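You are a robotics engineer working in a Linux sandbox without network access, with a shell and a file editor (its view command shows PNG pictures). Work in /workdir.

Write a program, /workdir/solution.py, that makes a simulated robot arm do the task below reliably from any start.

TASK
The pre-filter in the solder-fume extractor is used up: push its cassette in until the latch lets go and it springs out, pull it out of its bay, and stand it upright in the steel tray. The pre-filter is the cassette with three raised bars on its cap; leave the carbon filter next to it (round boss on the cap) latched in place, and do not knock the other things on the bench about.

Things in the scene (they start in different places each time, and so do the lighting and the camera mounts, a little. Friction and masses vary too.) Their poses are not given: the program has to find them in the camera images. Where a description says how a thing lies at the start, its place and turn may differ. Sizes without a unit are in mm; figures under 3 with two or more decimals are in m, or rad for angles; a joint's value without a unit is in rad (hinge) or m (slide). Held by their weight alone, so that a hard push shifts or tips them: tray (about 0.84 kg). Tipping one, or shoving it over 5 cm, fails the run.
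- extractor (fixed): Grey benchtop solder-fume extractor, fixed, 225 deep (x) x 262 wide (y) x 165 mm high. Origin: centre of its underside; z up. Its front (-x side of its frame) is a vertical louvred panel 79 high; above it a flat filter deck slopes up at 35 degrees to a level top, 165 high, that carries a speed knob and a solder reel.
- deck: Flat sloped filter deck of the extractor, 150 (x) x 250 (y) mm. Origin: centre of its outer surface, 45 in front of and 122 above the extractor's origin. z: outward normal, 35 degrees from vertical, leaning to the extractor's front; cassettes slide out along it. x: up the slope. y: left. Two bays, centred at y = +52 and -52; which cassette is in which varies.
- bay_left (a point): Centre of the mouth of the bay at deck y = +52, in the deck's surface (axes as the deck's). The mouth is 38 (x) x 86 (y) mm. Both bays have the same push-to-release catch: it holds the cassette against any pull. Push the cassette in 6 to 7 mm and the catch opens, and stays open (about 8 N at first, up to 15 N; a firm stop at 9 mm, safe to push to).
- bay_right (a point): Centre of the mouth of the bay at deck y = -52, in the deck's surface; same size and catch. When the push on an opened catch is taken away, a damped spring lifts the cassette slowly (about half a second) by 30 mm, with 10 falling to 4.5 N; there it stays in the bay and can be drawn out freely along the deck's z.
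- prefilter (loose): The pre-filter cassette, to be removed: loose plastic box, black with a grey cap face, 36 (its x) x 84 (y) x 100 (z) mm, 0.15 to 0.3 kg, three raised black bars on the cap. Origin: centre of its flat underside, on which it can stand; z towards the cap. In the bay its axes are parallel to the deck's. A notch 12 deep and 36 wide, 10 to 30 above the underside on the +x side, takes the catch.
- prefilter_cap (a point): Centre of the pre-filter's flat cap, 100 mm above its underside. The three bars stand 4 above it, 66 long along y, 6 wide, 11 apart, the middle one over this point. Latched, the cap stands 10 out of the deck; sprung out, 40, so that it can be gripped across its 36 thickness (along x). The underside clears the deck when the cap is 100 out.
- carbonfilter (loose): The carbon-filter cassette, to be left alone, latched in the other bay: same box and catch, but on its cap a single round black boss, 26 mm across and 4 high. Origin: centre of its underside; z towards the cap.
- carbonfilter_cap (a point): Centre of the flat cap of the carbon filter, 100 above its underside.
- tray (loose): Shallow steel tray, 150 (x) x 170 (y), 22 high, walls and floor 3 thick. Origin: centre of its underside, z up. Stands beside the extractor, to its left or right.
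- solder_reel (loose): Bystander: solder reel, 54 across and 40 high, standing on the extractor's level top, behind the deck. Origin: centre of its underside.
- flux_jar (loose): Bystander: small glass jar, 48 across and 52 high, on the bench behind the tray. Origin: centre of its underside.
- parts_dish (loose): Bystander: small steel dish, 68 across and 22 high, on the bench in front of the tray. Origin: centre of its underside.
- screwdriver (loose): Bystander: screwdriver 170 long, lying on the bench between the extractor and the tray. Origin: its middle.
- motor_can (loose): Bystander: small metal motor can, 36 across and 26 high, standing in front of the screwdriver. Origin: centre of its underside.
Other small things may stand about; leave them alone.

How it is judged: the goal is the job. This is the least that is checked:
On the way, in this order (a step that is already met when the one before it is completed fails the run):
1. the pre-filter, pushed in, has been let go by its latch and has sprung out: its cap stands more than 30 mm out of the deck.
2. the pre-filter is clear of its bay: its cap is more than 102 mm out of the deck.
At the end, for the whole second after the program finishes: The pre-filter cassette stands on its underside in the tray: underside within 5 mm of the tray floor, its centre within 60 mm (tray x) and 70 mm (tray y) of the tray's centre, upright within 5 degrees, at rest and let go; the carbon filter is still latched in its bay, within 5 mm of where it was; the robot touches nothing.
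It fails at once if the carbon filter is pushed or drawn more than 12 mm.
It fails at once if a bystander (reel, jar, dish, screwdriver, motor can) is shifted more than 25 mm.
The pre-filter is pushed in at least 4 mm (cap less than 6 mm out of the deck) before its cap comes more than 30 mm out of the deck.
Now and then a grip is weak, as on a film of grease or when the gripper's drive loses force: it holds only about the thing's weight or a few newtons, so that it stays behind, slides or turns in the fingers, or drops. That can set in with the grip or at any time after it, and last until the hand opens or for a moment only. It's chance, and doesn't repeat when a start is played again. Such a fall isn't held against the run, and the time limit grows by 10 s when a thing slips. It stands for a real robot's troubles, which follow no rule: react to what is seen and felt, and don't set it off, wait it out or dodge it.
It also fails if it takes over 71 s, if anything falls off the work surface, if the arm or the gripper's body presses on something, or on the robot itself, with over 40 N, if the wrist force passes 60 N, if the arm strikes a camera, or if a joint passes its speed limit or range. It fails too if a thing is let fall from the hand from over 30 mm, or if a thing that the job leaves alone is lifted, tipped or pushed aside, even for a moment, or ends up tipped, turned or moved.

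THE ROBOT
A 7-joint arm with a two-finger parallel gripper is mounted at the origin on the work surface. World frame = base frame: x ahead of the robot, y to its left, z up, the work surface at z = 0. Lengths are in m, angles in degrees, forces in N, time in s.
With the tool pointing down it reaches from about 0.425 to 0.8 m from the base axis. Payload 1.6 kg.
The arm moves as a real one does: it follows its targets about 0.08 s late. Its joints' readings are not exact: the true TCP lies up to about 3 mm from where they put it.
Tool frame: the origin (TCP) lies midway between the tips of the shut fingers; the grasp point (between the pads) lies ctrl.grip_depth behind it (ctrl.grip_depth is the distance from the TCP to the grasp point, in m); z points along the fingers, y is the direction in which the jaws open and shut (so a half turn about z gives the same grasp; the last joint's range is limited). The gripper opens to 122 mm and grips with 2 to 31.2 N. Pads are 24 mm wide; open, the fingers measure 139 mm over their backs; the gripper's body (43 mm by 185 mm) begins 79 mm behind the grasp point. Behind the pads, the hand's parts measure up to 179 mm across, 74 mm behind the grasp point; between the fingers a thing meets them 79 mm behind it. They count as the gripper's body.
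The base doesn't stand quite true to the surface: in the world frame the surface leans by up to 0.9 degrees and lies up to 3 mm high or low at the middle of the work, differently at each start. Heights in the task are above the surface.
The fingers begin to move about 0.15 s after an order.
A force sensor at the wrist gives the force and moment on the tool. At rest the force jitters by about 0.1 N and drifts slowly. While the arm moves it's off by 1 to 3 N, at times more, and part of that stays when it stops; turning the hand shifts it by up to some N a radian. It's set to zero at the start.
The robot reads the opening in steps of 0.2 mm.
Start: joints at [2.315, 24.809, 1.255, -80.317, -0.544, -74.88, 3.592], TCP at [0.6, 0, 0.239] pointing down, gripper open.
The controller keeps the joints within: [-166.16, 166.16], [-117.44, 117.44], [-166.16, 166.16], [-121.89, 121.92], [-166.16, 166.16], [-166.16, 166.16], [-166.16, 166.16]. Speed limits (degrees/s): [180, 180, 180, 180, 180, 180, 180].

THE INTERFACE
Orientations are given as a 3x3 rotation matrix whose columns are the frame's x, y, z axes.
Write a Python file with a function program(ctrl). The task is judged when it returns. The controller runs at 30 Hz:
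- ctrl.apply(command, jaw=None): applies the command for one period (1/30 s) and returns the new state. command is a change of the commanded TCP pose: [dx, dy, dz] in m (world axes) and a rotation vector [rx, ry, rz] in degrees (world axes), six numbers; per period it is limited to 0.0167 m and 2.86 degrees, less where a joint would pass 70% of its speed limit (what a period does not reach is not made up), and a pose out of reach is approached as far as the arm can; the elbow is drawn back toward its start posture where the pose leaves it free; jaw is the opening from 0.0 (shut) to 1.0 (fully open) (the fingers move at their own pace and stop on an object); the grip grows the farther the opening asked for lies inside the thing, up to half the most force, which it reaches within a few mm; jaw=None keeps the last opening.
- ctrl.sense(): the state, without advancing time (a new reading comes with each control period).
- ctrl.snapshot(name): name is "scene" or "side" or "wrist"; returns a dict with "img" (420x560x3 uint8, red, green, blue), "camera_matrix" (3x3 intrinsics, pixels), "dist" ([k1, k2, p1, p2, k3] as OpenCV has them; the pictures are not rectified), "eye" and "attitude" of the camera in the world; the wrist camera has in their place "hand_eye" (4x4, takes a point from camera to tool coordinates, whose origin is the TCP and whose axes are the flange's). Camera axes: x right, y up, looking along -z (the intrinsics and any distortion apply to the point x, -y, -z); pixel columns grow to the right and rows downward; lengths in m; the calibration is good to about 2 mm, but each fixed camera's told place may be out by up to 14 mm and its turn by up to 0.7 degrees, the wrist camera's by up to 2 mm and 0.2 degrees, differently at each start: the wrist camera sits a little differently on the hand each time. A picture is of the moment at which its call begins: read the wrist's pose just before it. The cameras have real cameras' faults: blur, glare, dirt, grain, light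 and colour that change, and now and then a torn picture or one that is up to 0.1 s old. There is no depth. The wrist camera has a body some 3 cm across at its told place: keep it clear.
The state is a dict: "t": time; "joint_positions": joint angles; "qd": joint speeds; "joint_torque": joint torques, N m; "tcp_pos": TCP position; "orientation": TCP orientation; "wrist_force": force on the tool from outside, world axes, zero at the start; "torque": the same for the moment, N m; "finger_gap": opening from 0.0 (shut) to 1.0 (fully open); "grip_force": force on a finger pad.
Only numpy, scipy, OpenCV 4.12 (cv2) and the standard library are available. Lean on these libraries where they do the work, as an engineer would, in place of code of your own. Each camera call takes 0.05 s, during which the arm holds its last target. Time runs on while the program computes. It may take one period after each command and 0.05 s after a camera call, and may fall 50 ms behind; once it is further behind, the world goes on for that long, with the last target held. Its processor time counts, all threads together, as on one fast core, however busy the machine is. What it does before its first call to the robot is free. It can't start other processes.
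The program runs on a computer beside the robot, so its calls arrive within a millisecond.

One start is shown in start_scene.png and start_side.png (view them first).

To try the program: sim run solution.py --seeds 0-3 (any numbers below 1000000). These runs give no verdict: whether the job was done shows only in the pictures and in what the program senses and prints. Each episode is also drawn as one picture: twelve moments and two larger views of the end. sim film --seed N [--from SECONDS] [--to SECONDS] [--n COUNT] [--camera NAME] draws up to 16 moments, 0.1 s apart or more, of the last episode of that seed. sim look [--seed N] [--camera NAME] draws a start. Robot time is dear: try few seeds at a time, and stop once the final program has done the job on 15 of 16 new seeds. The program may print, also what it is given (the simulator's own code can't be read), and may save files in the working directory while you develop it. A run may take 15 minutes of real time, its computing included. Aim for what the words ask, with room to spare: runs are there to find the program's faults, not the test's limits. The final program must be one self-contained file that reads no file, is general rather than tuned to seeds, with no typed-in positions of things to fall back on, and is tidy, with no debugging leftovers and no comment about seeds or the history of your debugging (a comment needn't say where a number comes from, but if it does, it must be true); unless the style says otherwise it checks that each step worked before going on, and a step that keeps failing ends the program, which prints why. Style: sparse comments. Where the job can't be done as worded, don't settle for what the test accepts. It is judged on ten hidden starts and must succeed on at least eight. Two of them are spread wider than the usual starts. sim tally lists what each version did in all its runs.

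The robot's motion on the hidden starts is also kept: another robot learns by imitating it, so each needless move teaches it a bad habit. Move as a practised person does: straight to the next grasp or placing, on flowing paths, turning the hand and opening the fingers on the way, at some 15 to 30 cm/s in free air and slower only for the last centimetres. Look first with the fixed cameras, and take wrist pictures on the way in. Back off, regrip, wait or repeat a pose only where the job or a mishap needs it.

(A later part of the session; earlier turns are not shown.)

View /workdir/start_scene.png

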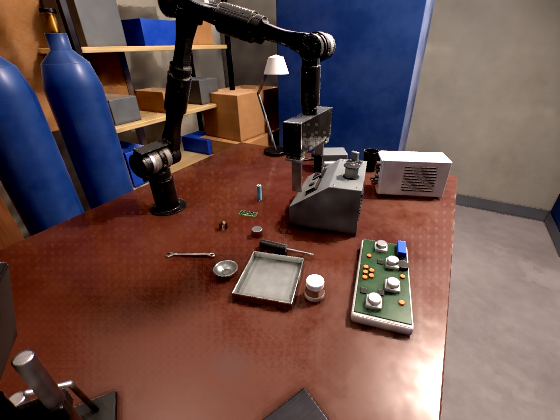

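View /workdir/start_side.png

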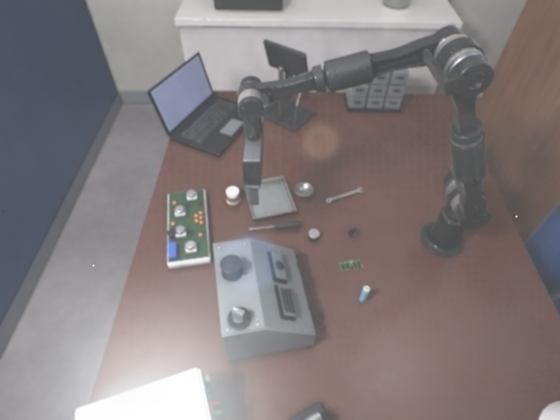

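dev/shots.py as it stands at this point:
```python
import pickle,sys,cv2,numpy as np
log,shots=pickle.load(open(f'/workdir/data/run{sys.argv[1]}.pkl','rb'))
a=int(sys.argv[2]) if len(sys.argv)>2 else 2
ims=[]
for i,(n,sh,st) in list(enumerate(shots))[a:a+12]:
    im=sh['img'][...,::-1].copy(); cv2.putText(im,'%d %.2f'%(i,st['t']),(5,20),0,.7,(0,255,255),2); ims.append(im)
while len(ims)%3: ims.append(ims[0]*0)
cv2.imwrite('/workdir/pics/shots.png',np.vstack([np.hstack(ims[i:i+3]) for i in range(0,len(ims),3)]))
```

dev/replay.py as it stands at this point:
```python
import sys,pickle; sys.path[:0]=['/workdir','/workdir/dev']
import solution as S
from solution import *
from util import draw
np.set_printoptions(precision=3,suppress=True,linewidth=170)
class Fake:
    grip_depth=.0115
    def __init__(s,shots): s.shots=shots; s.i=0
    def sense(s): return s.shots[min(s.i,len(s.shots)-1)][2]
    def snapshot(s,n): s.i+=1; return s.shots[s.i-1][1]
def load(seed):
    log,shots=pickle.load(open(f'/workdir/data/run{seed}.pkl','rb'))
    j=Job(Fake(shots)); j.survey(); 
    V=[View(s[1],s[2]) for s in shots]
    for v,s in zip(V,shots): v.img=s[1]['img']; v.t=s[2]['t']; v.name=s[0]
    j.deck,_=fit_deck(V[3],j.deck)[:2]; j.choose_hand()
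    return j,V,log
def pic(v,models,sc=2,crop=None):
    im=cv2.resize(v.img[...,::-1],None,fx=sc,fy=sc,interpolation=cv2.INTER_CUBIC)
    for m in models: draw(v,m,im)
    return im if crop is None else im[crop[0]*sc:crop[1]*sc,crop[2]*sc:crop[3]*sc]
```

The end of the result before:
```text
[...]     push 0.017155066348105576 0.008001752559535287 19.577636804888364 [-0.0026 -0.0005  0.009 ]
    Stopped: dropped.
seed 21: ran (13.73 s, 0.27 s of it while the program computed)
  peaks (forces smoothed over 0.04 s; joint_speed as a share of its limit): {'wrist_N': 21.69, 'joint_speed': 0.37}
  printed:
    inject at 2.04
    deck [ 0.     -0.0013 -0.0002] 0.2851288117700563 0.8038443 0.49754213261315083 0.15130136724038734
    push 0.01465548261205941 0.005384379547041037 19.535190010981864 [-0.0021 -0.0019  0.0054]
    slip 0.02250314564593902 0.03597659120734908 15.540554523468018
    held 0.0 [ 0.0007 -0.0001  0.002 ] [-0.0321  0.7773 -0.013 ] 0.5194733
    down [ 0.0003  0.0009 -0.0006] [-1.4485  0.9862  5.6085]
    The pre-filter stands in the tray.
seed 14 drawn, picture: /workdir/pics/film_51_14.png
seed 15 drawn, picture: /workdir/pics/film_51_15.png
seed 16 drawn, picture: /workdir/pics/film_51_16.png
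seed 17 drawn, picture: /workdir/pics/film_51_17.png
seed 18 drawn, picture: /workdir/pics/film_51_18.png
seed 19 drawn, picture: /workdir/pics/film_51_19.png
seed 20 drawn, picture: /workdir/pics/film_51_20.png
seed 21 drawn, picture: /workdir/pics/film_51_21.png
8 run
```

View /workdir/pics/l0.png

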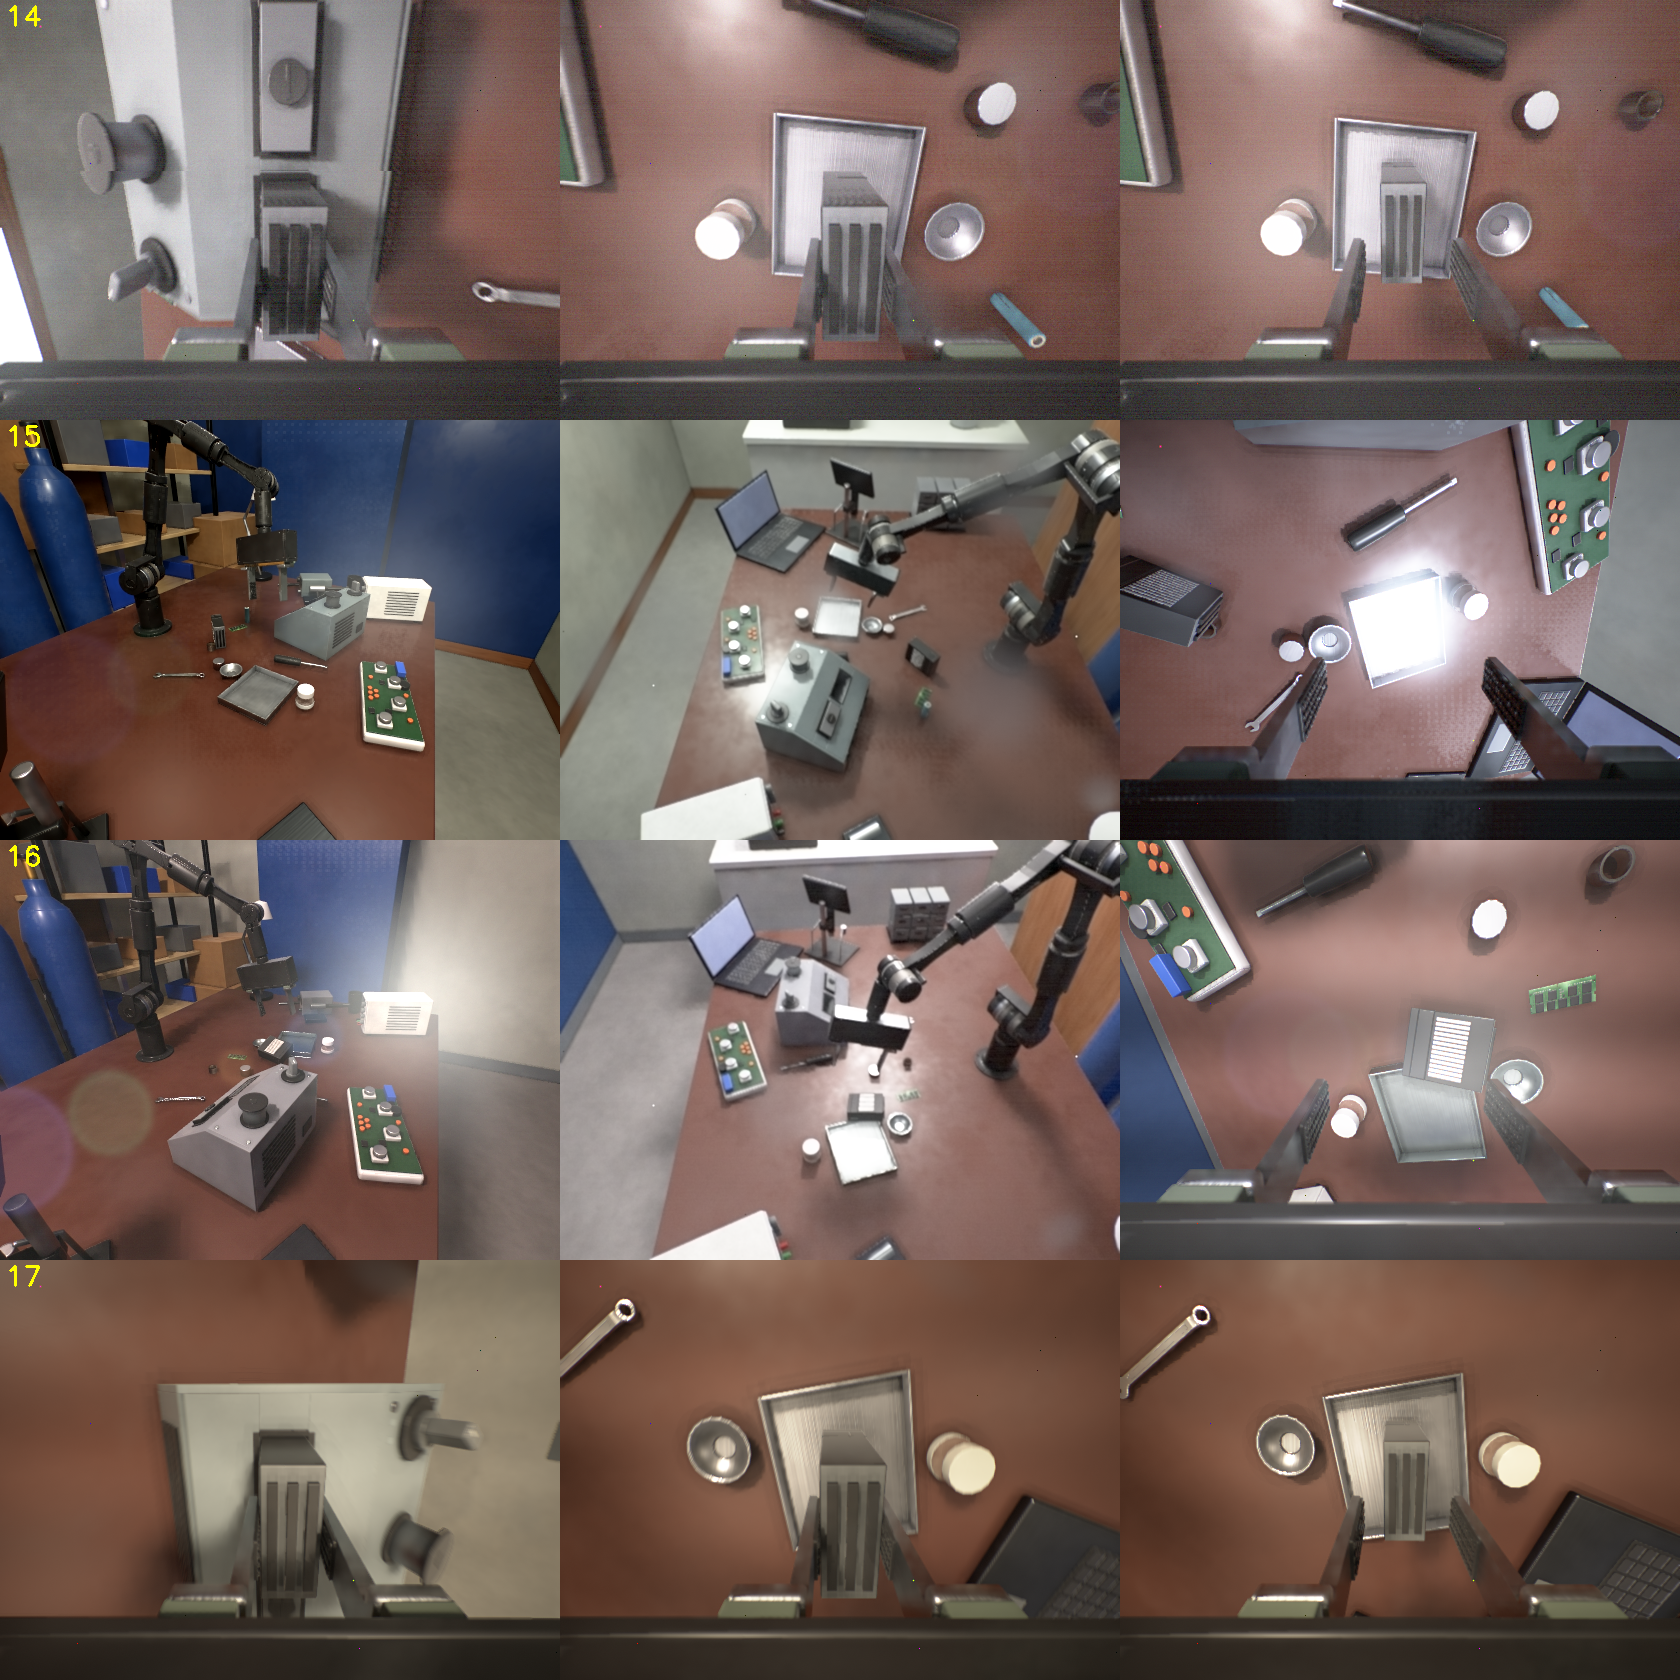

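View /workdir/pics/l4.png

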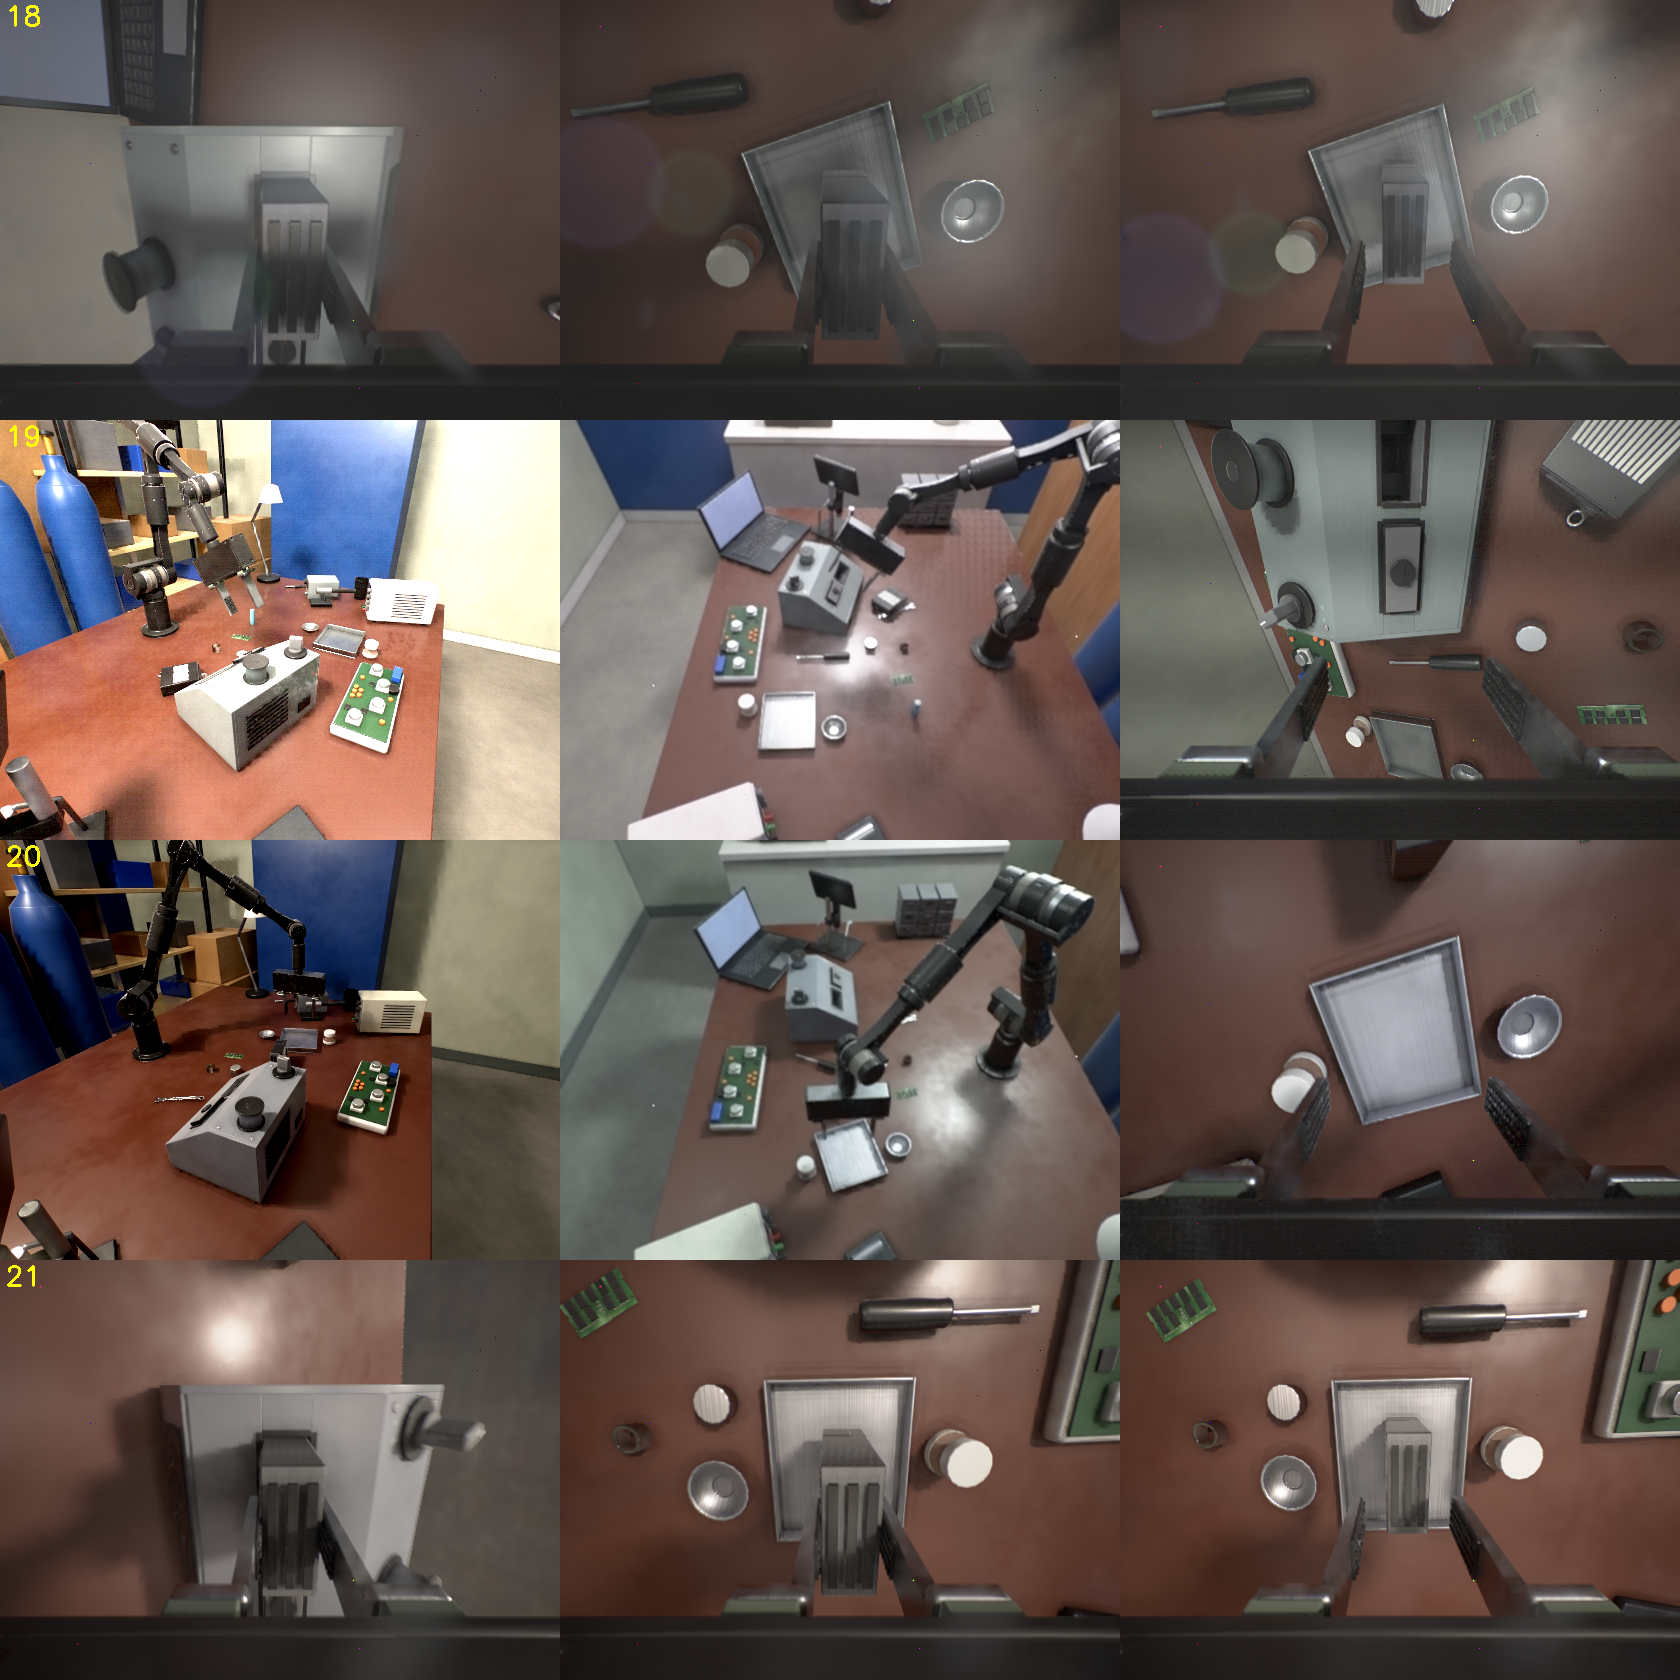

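```bash
cd /workdir; for s in 15 16 19 20; do cp data/run$s.pkl data/run9$s.pkl; done; grep "^seed.*ran\|cap\|grip\|slip" dev/last.txt; python3 dev/shots.py 17;  python3 dev/t6.py 17 > /dev/null
```

View /workdir/pics/shots.png

View /workdir/pics/plot.png

```text
seed 14: ran (12.85 s, 0.27 s of it while the program computed)
    cap 2.7755575615628914e-17 0.8456439 0.8456439
    grip [ 0.1445 -1.4232  1.5156] [-0.0005  0.0003  0.0092]
    slip -0.00028774745052192915 0.03597659120734908 6.748211905360222
    cap 2.7755575615628914e-17 0.8305796 0.8305796
    grip [0.3732 0.0106 0.2765] [-0.0005 -0.0002  0.0094]
    cap 2.7755575615628914e-17 0.78495514 0.78495514
seed 15: ran (9.15 s, 0.27 s of it while the program computed)
    cap 2.7755575615628914e-17 0.8033961 0.8033961
    grip [ 1.7394  0.3092 -0.5975] [ 0.0013 -0.0047  0.0082]
    cap -0.003999999999999976 0.6331262 0.6331262
seed 16: ran (9.57 s, 0.35 s of it while the program computed)
    cap 2.7755575615628914e-17 0.7412821 0.7412821
    grip [-0.1766  1.0127  0.778 ] [-0.0007  0.0014  0.0096]
    cap -0.001999999999999974 0.5993894 0.5993894
seed 17: ran (17.54 s, 0.28 s of it while the program computed)
    cap -0.001999999999999974 0.58035994 0.58035994
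    grip [-0.9012 -0.3086  0.1169] [-0.0001 -0.0033  0.0084]
    cap -0.011999999999999983 0.45240587 0.22591166
    slip 0.02360087512239527 0.03597659120734908 15.55793434381485
    cap 2.7755575615628914e-17 0.59067434 0.59067434
    grip [-1.0112 -2.1721  1.2281] [-0.0004 -0.0045  0.0088]
    cap -0.017999999999999988 0.40877375 0.21333666
    slip 0.023205059732107517 0.03597659120734908 15.546883642673492
    cap -0.001999999999999974 0.54789597 0.54789597
    grip [-0.0774  0.5592  0.7677] [-0.0009  0.0003  0.0103]
    cap -0.001999999999999974 0.6080184 0.6080184
seed 18: ran (13.87 s, 0.27 s of it while the program computed)
    cap -0.003999999999999976 0.5063314 0.5063314
    grip [-1.3761 -0.8764 -0.3947] [ 0.0005 -0.0001  0.0094]
    cap -0.015999999999999986 0.53242755 0.073506735
    slip 0.023987613930473748 0.03597659120734908 15.600351691246033
    cap -0.003999999999999976 0.54220366 0.54220366
    grip [-1.951   0.7338  2.8329] [0.0005 0.001  0.0104]
    cap -0.005999999999999978 0.558349 0.558349
seed 19: ran (9.09 s, 0.34 s of it while the program computed)
    cap -0.001999999999999974 0.6784037 0.6784037
    grip [-1.0839  1.1324  1.5514] [-0.0011  0.0024  0.0098]
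    cap -0.001999999999999974 0.5721292 0.5721292
seed 20: ran (10.22 s, 0.34 s of it while the program computed)
    cap 2.7755575615628914e-17 0.7081757 0.7081757
    grip [-1.6056 -1.6746 -0.1406] [-0.0005  0.0019  0.0094]
    cap -0.001999999999999974 0.5883366 0.5883366
seed 21: ran (13.73 s, 0.27 s of it while the program computed)
    cap -0.001999999999999974 0.84383756 0.84383756
    grip [-0.5455 -2.4192 -1.6163] [-0.001  -0.0039  0.0086]
    cap -0.013999999999999985 0.6577114 0.2730524
    slip 0.02250314564593902 0.03597659120734908 15.540554523468018
    cap -0.001999999999999974 0.82760286 0.82760286
    grip [-2.3507  0.9921  2.0397] [-0.001   0.0013  0.0112]
    cap -0.001999999999999974 0.8572491 0.8572491
```

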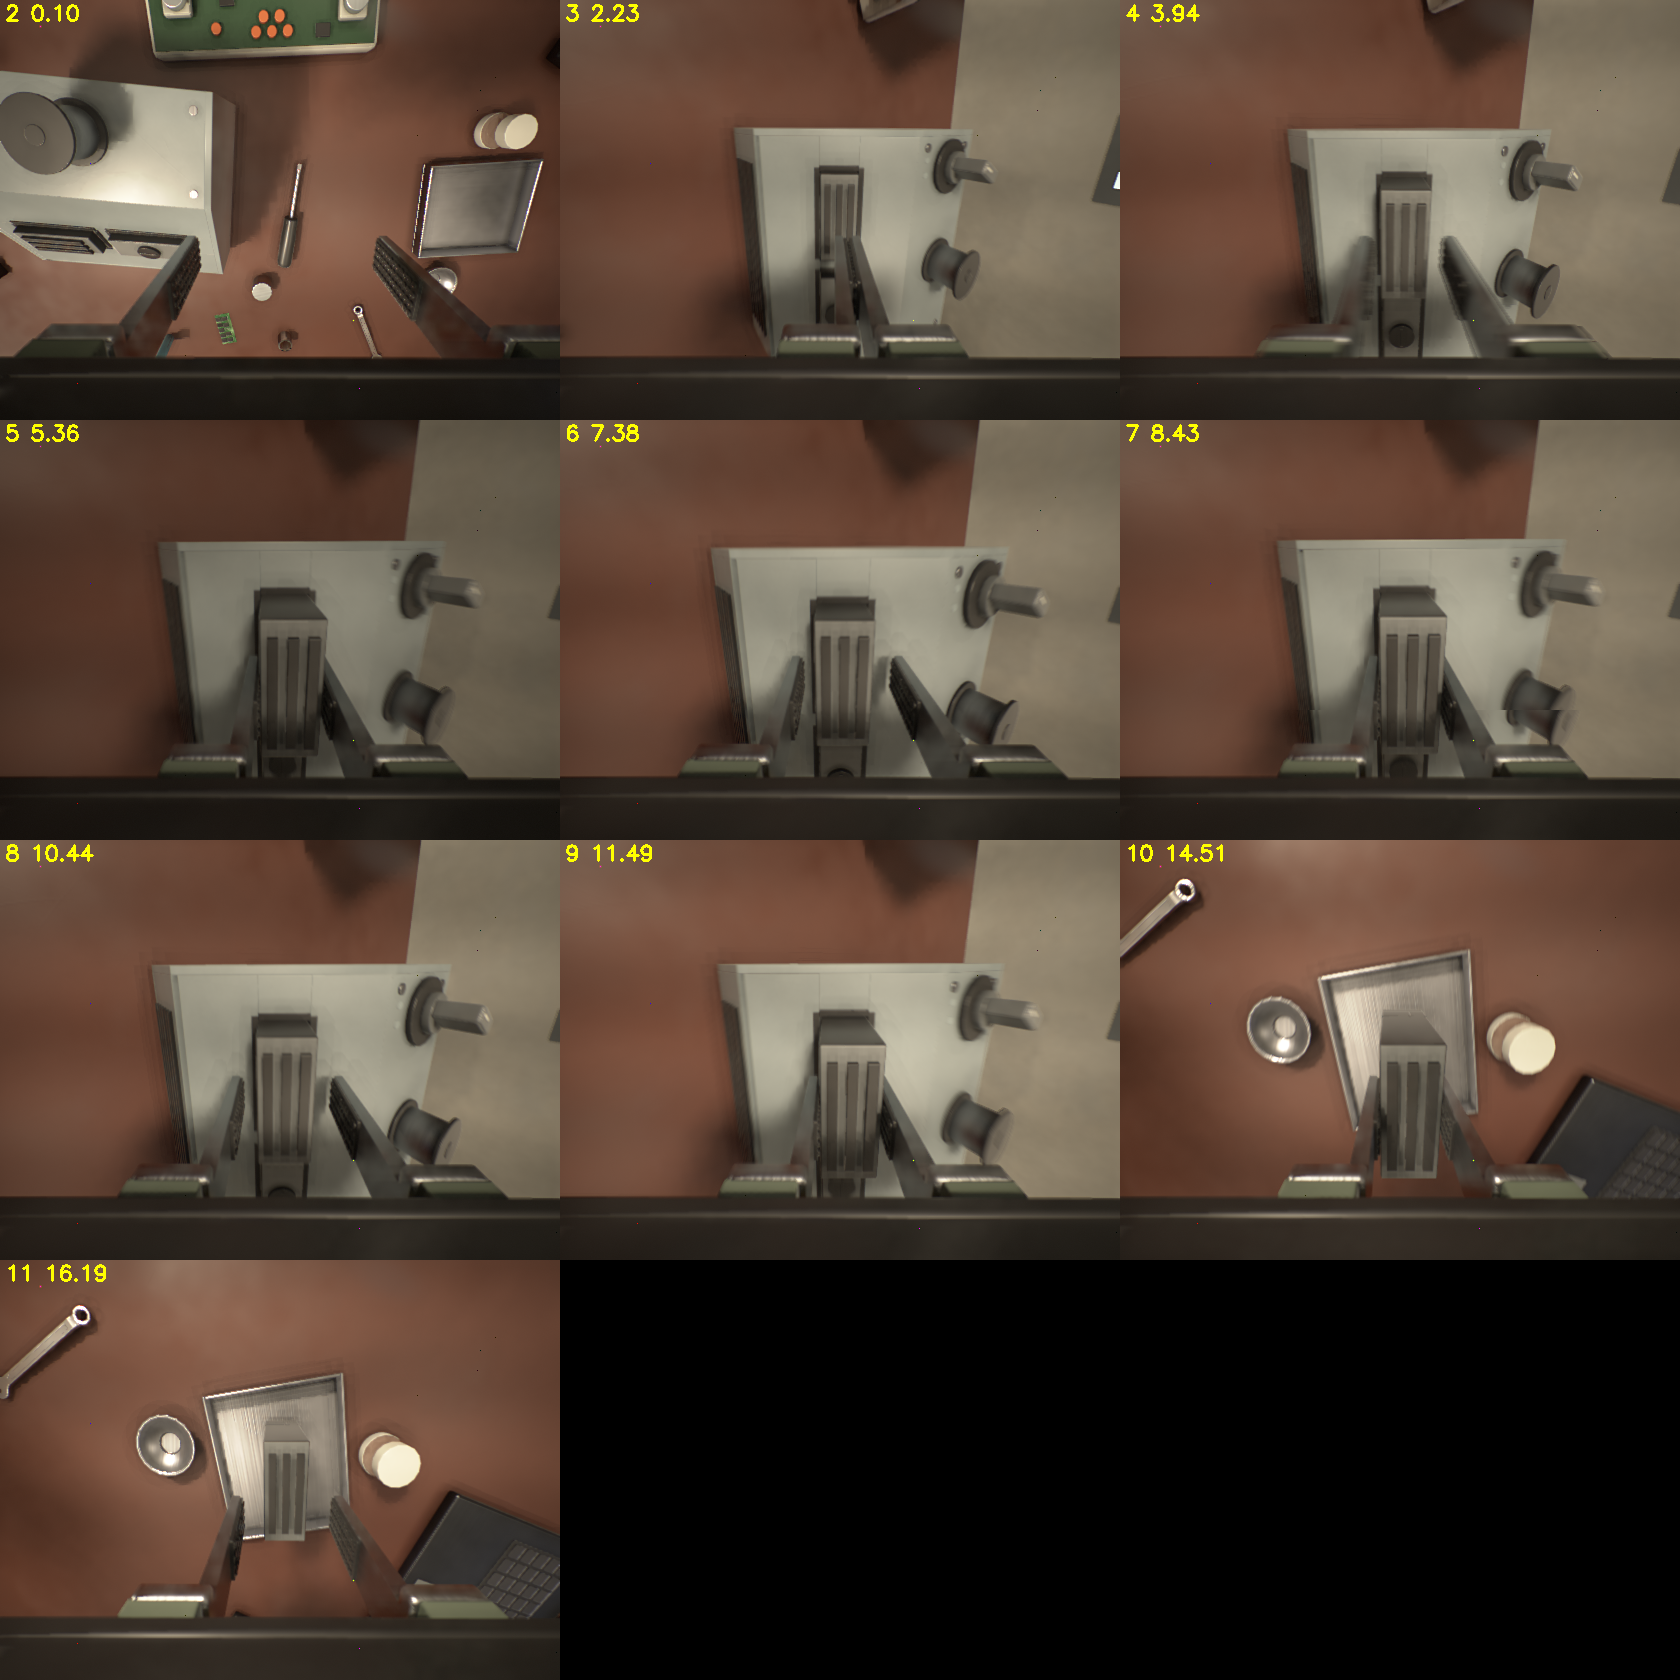

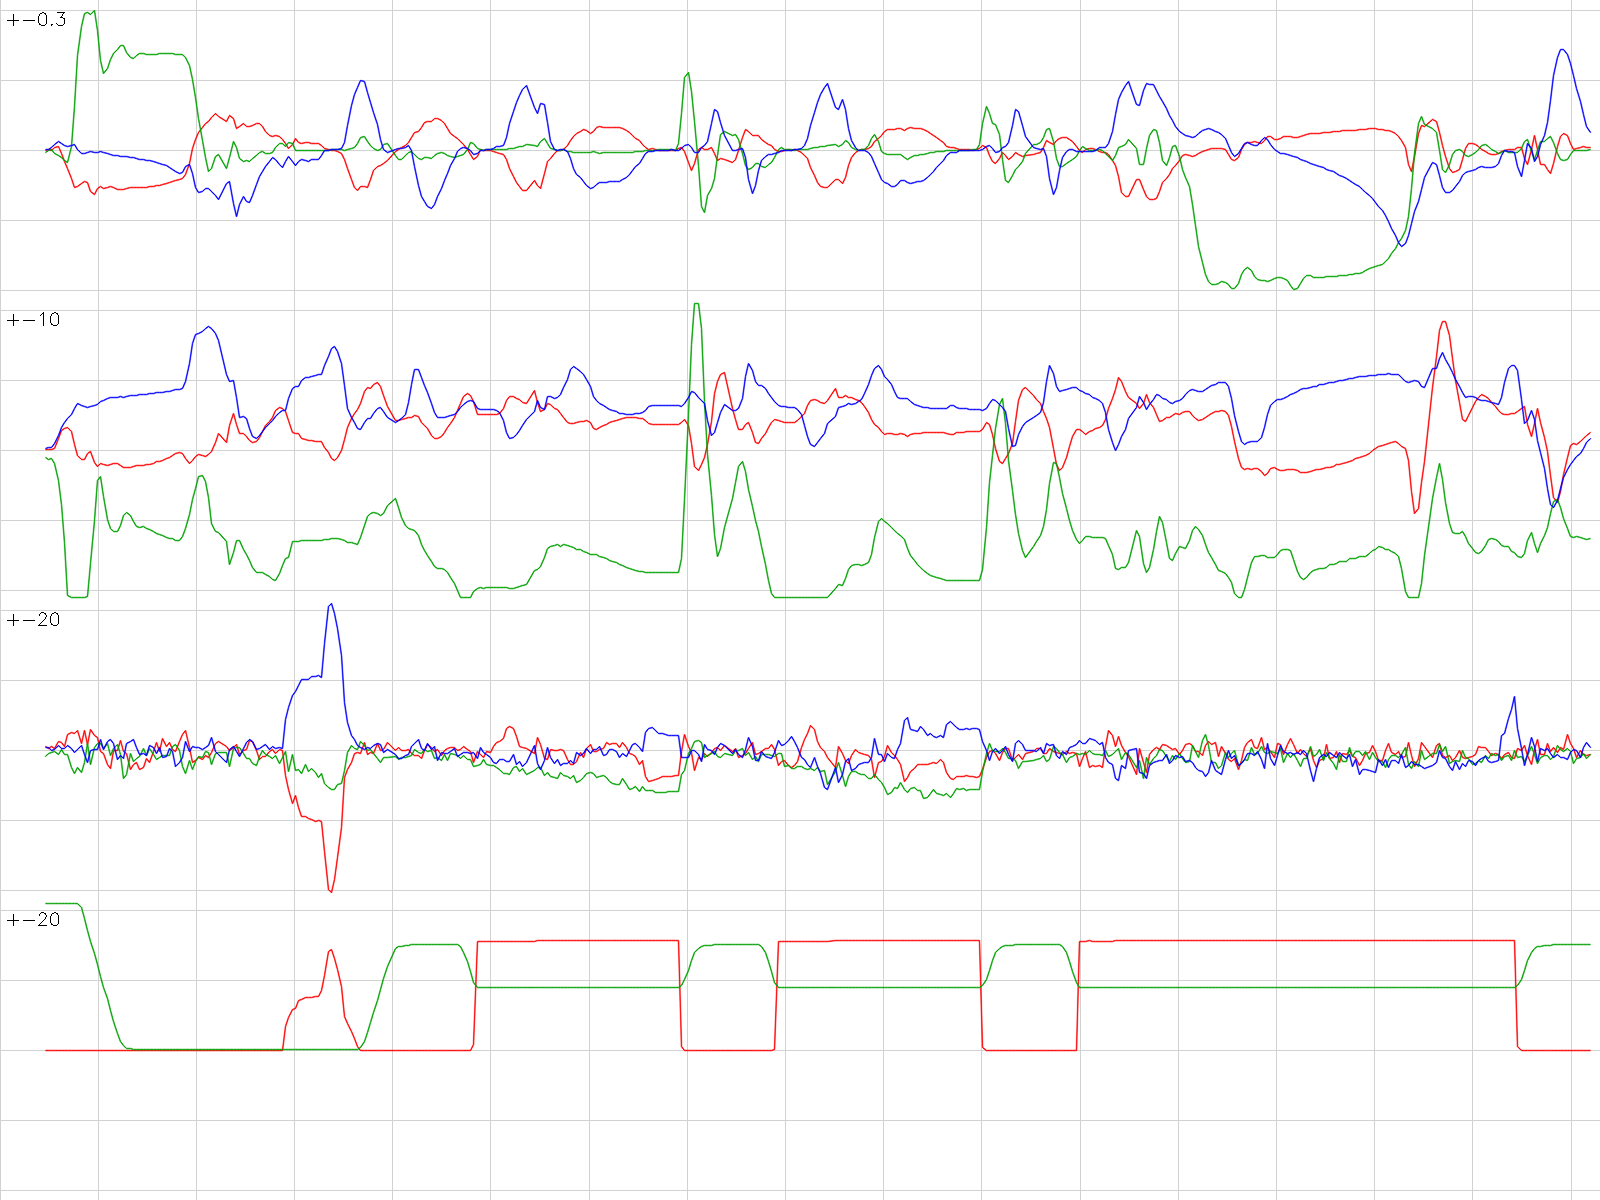

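```bash
cd /workdir; cat > dev/t8.py <<'E'
from replay import *
ims=[]
for s,i,(y,x) in ((916,-1,(210,335)),(915,-1,(175,60)),(919,-1,(60,490)),(908,-1,(300,235)),(908,-3,(320,245)),(916,-2,(265,305)),(919,-3,(260,185)),(915,-2,(235,360))):
    log,shots=pickle.load(open(f'data/run{s}.pkl','rb'))
    r=60 if i==-1 else 40
    ims.append(cv2.resize(shots[i][1]['img'][y-r:y+r,x-r:x+r,::-1],(450,450),interpolation=cv2.INTER_CUBIC))
cv2.imwrite('pics/a.png',np.vstack([np.hstack(ims[:4]),np.hstack(ims[4:])]))
E
python3 dev/t8.py
```

View /workdir/pics/a.png

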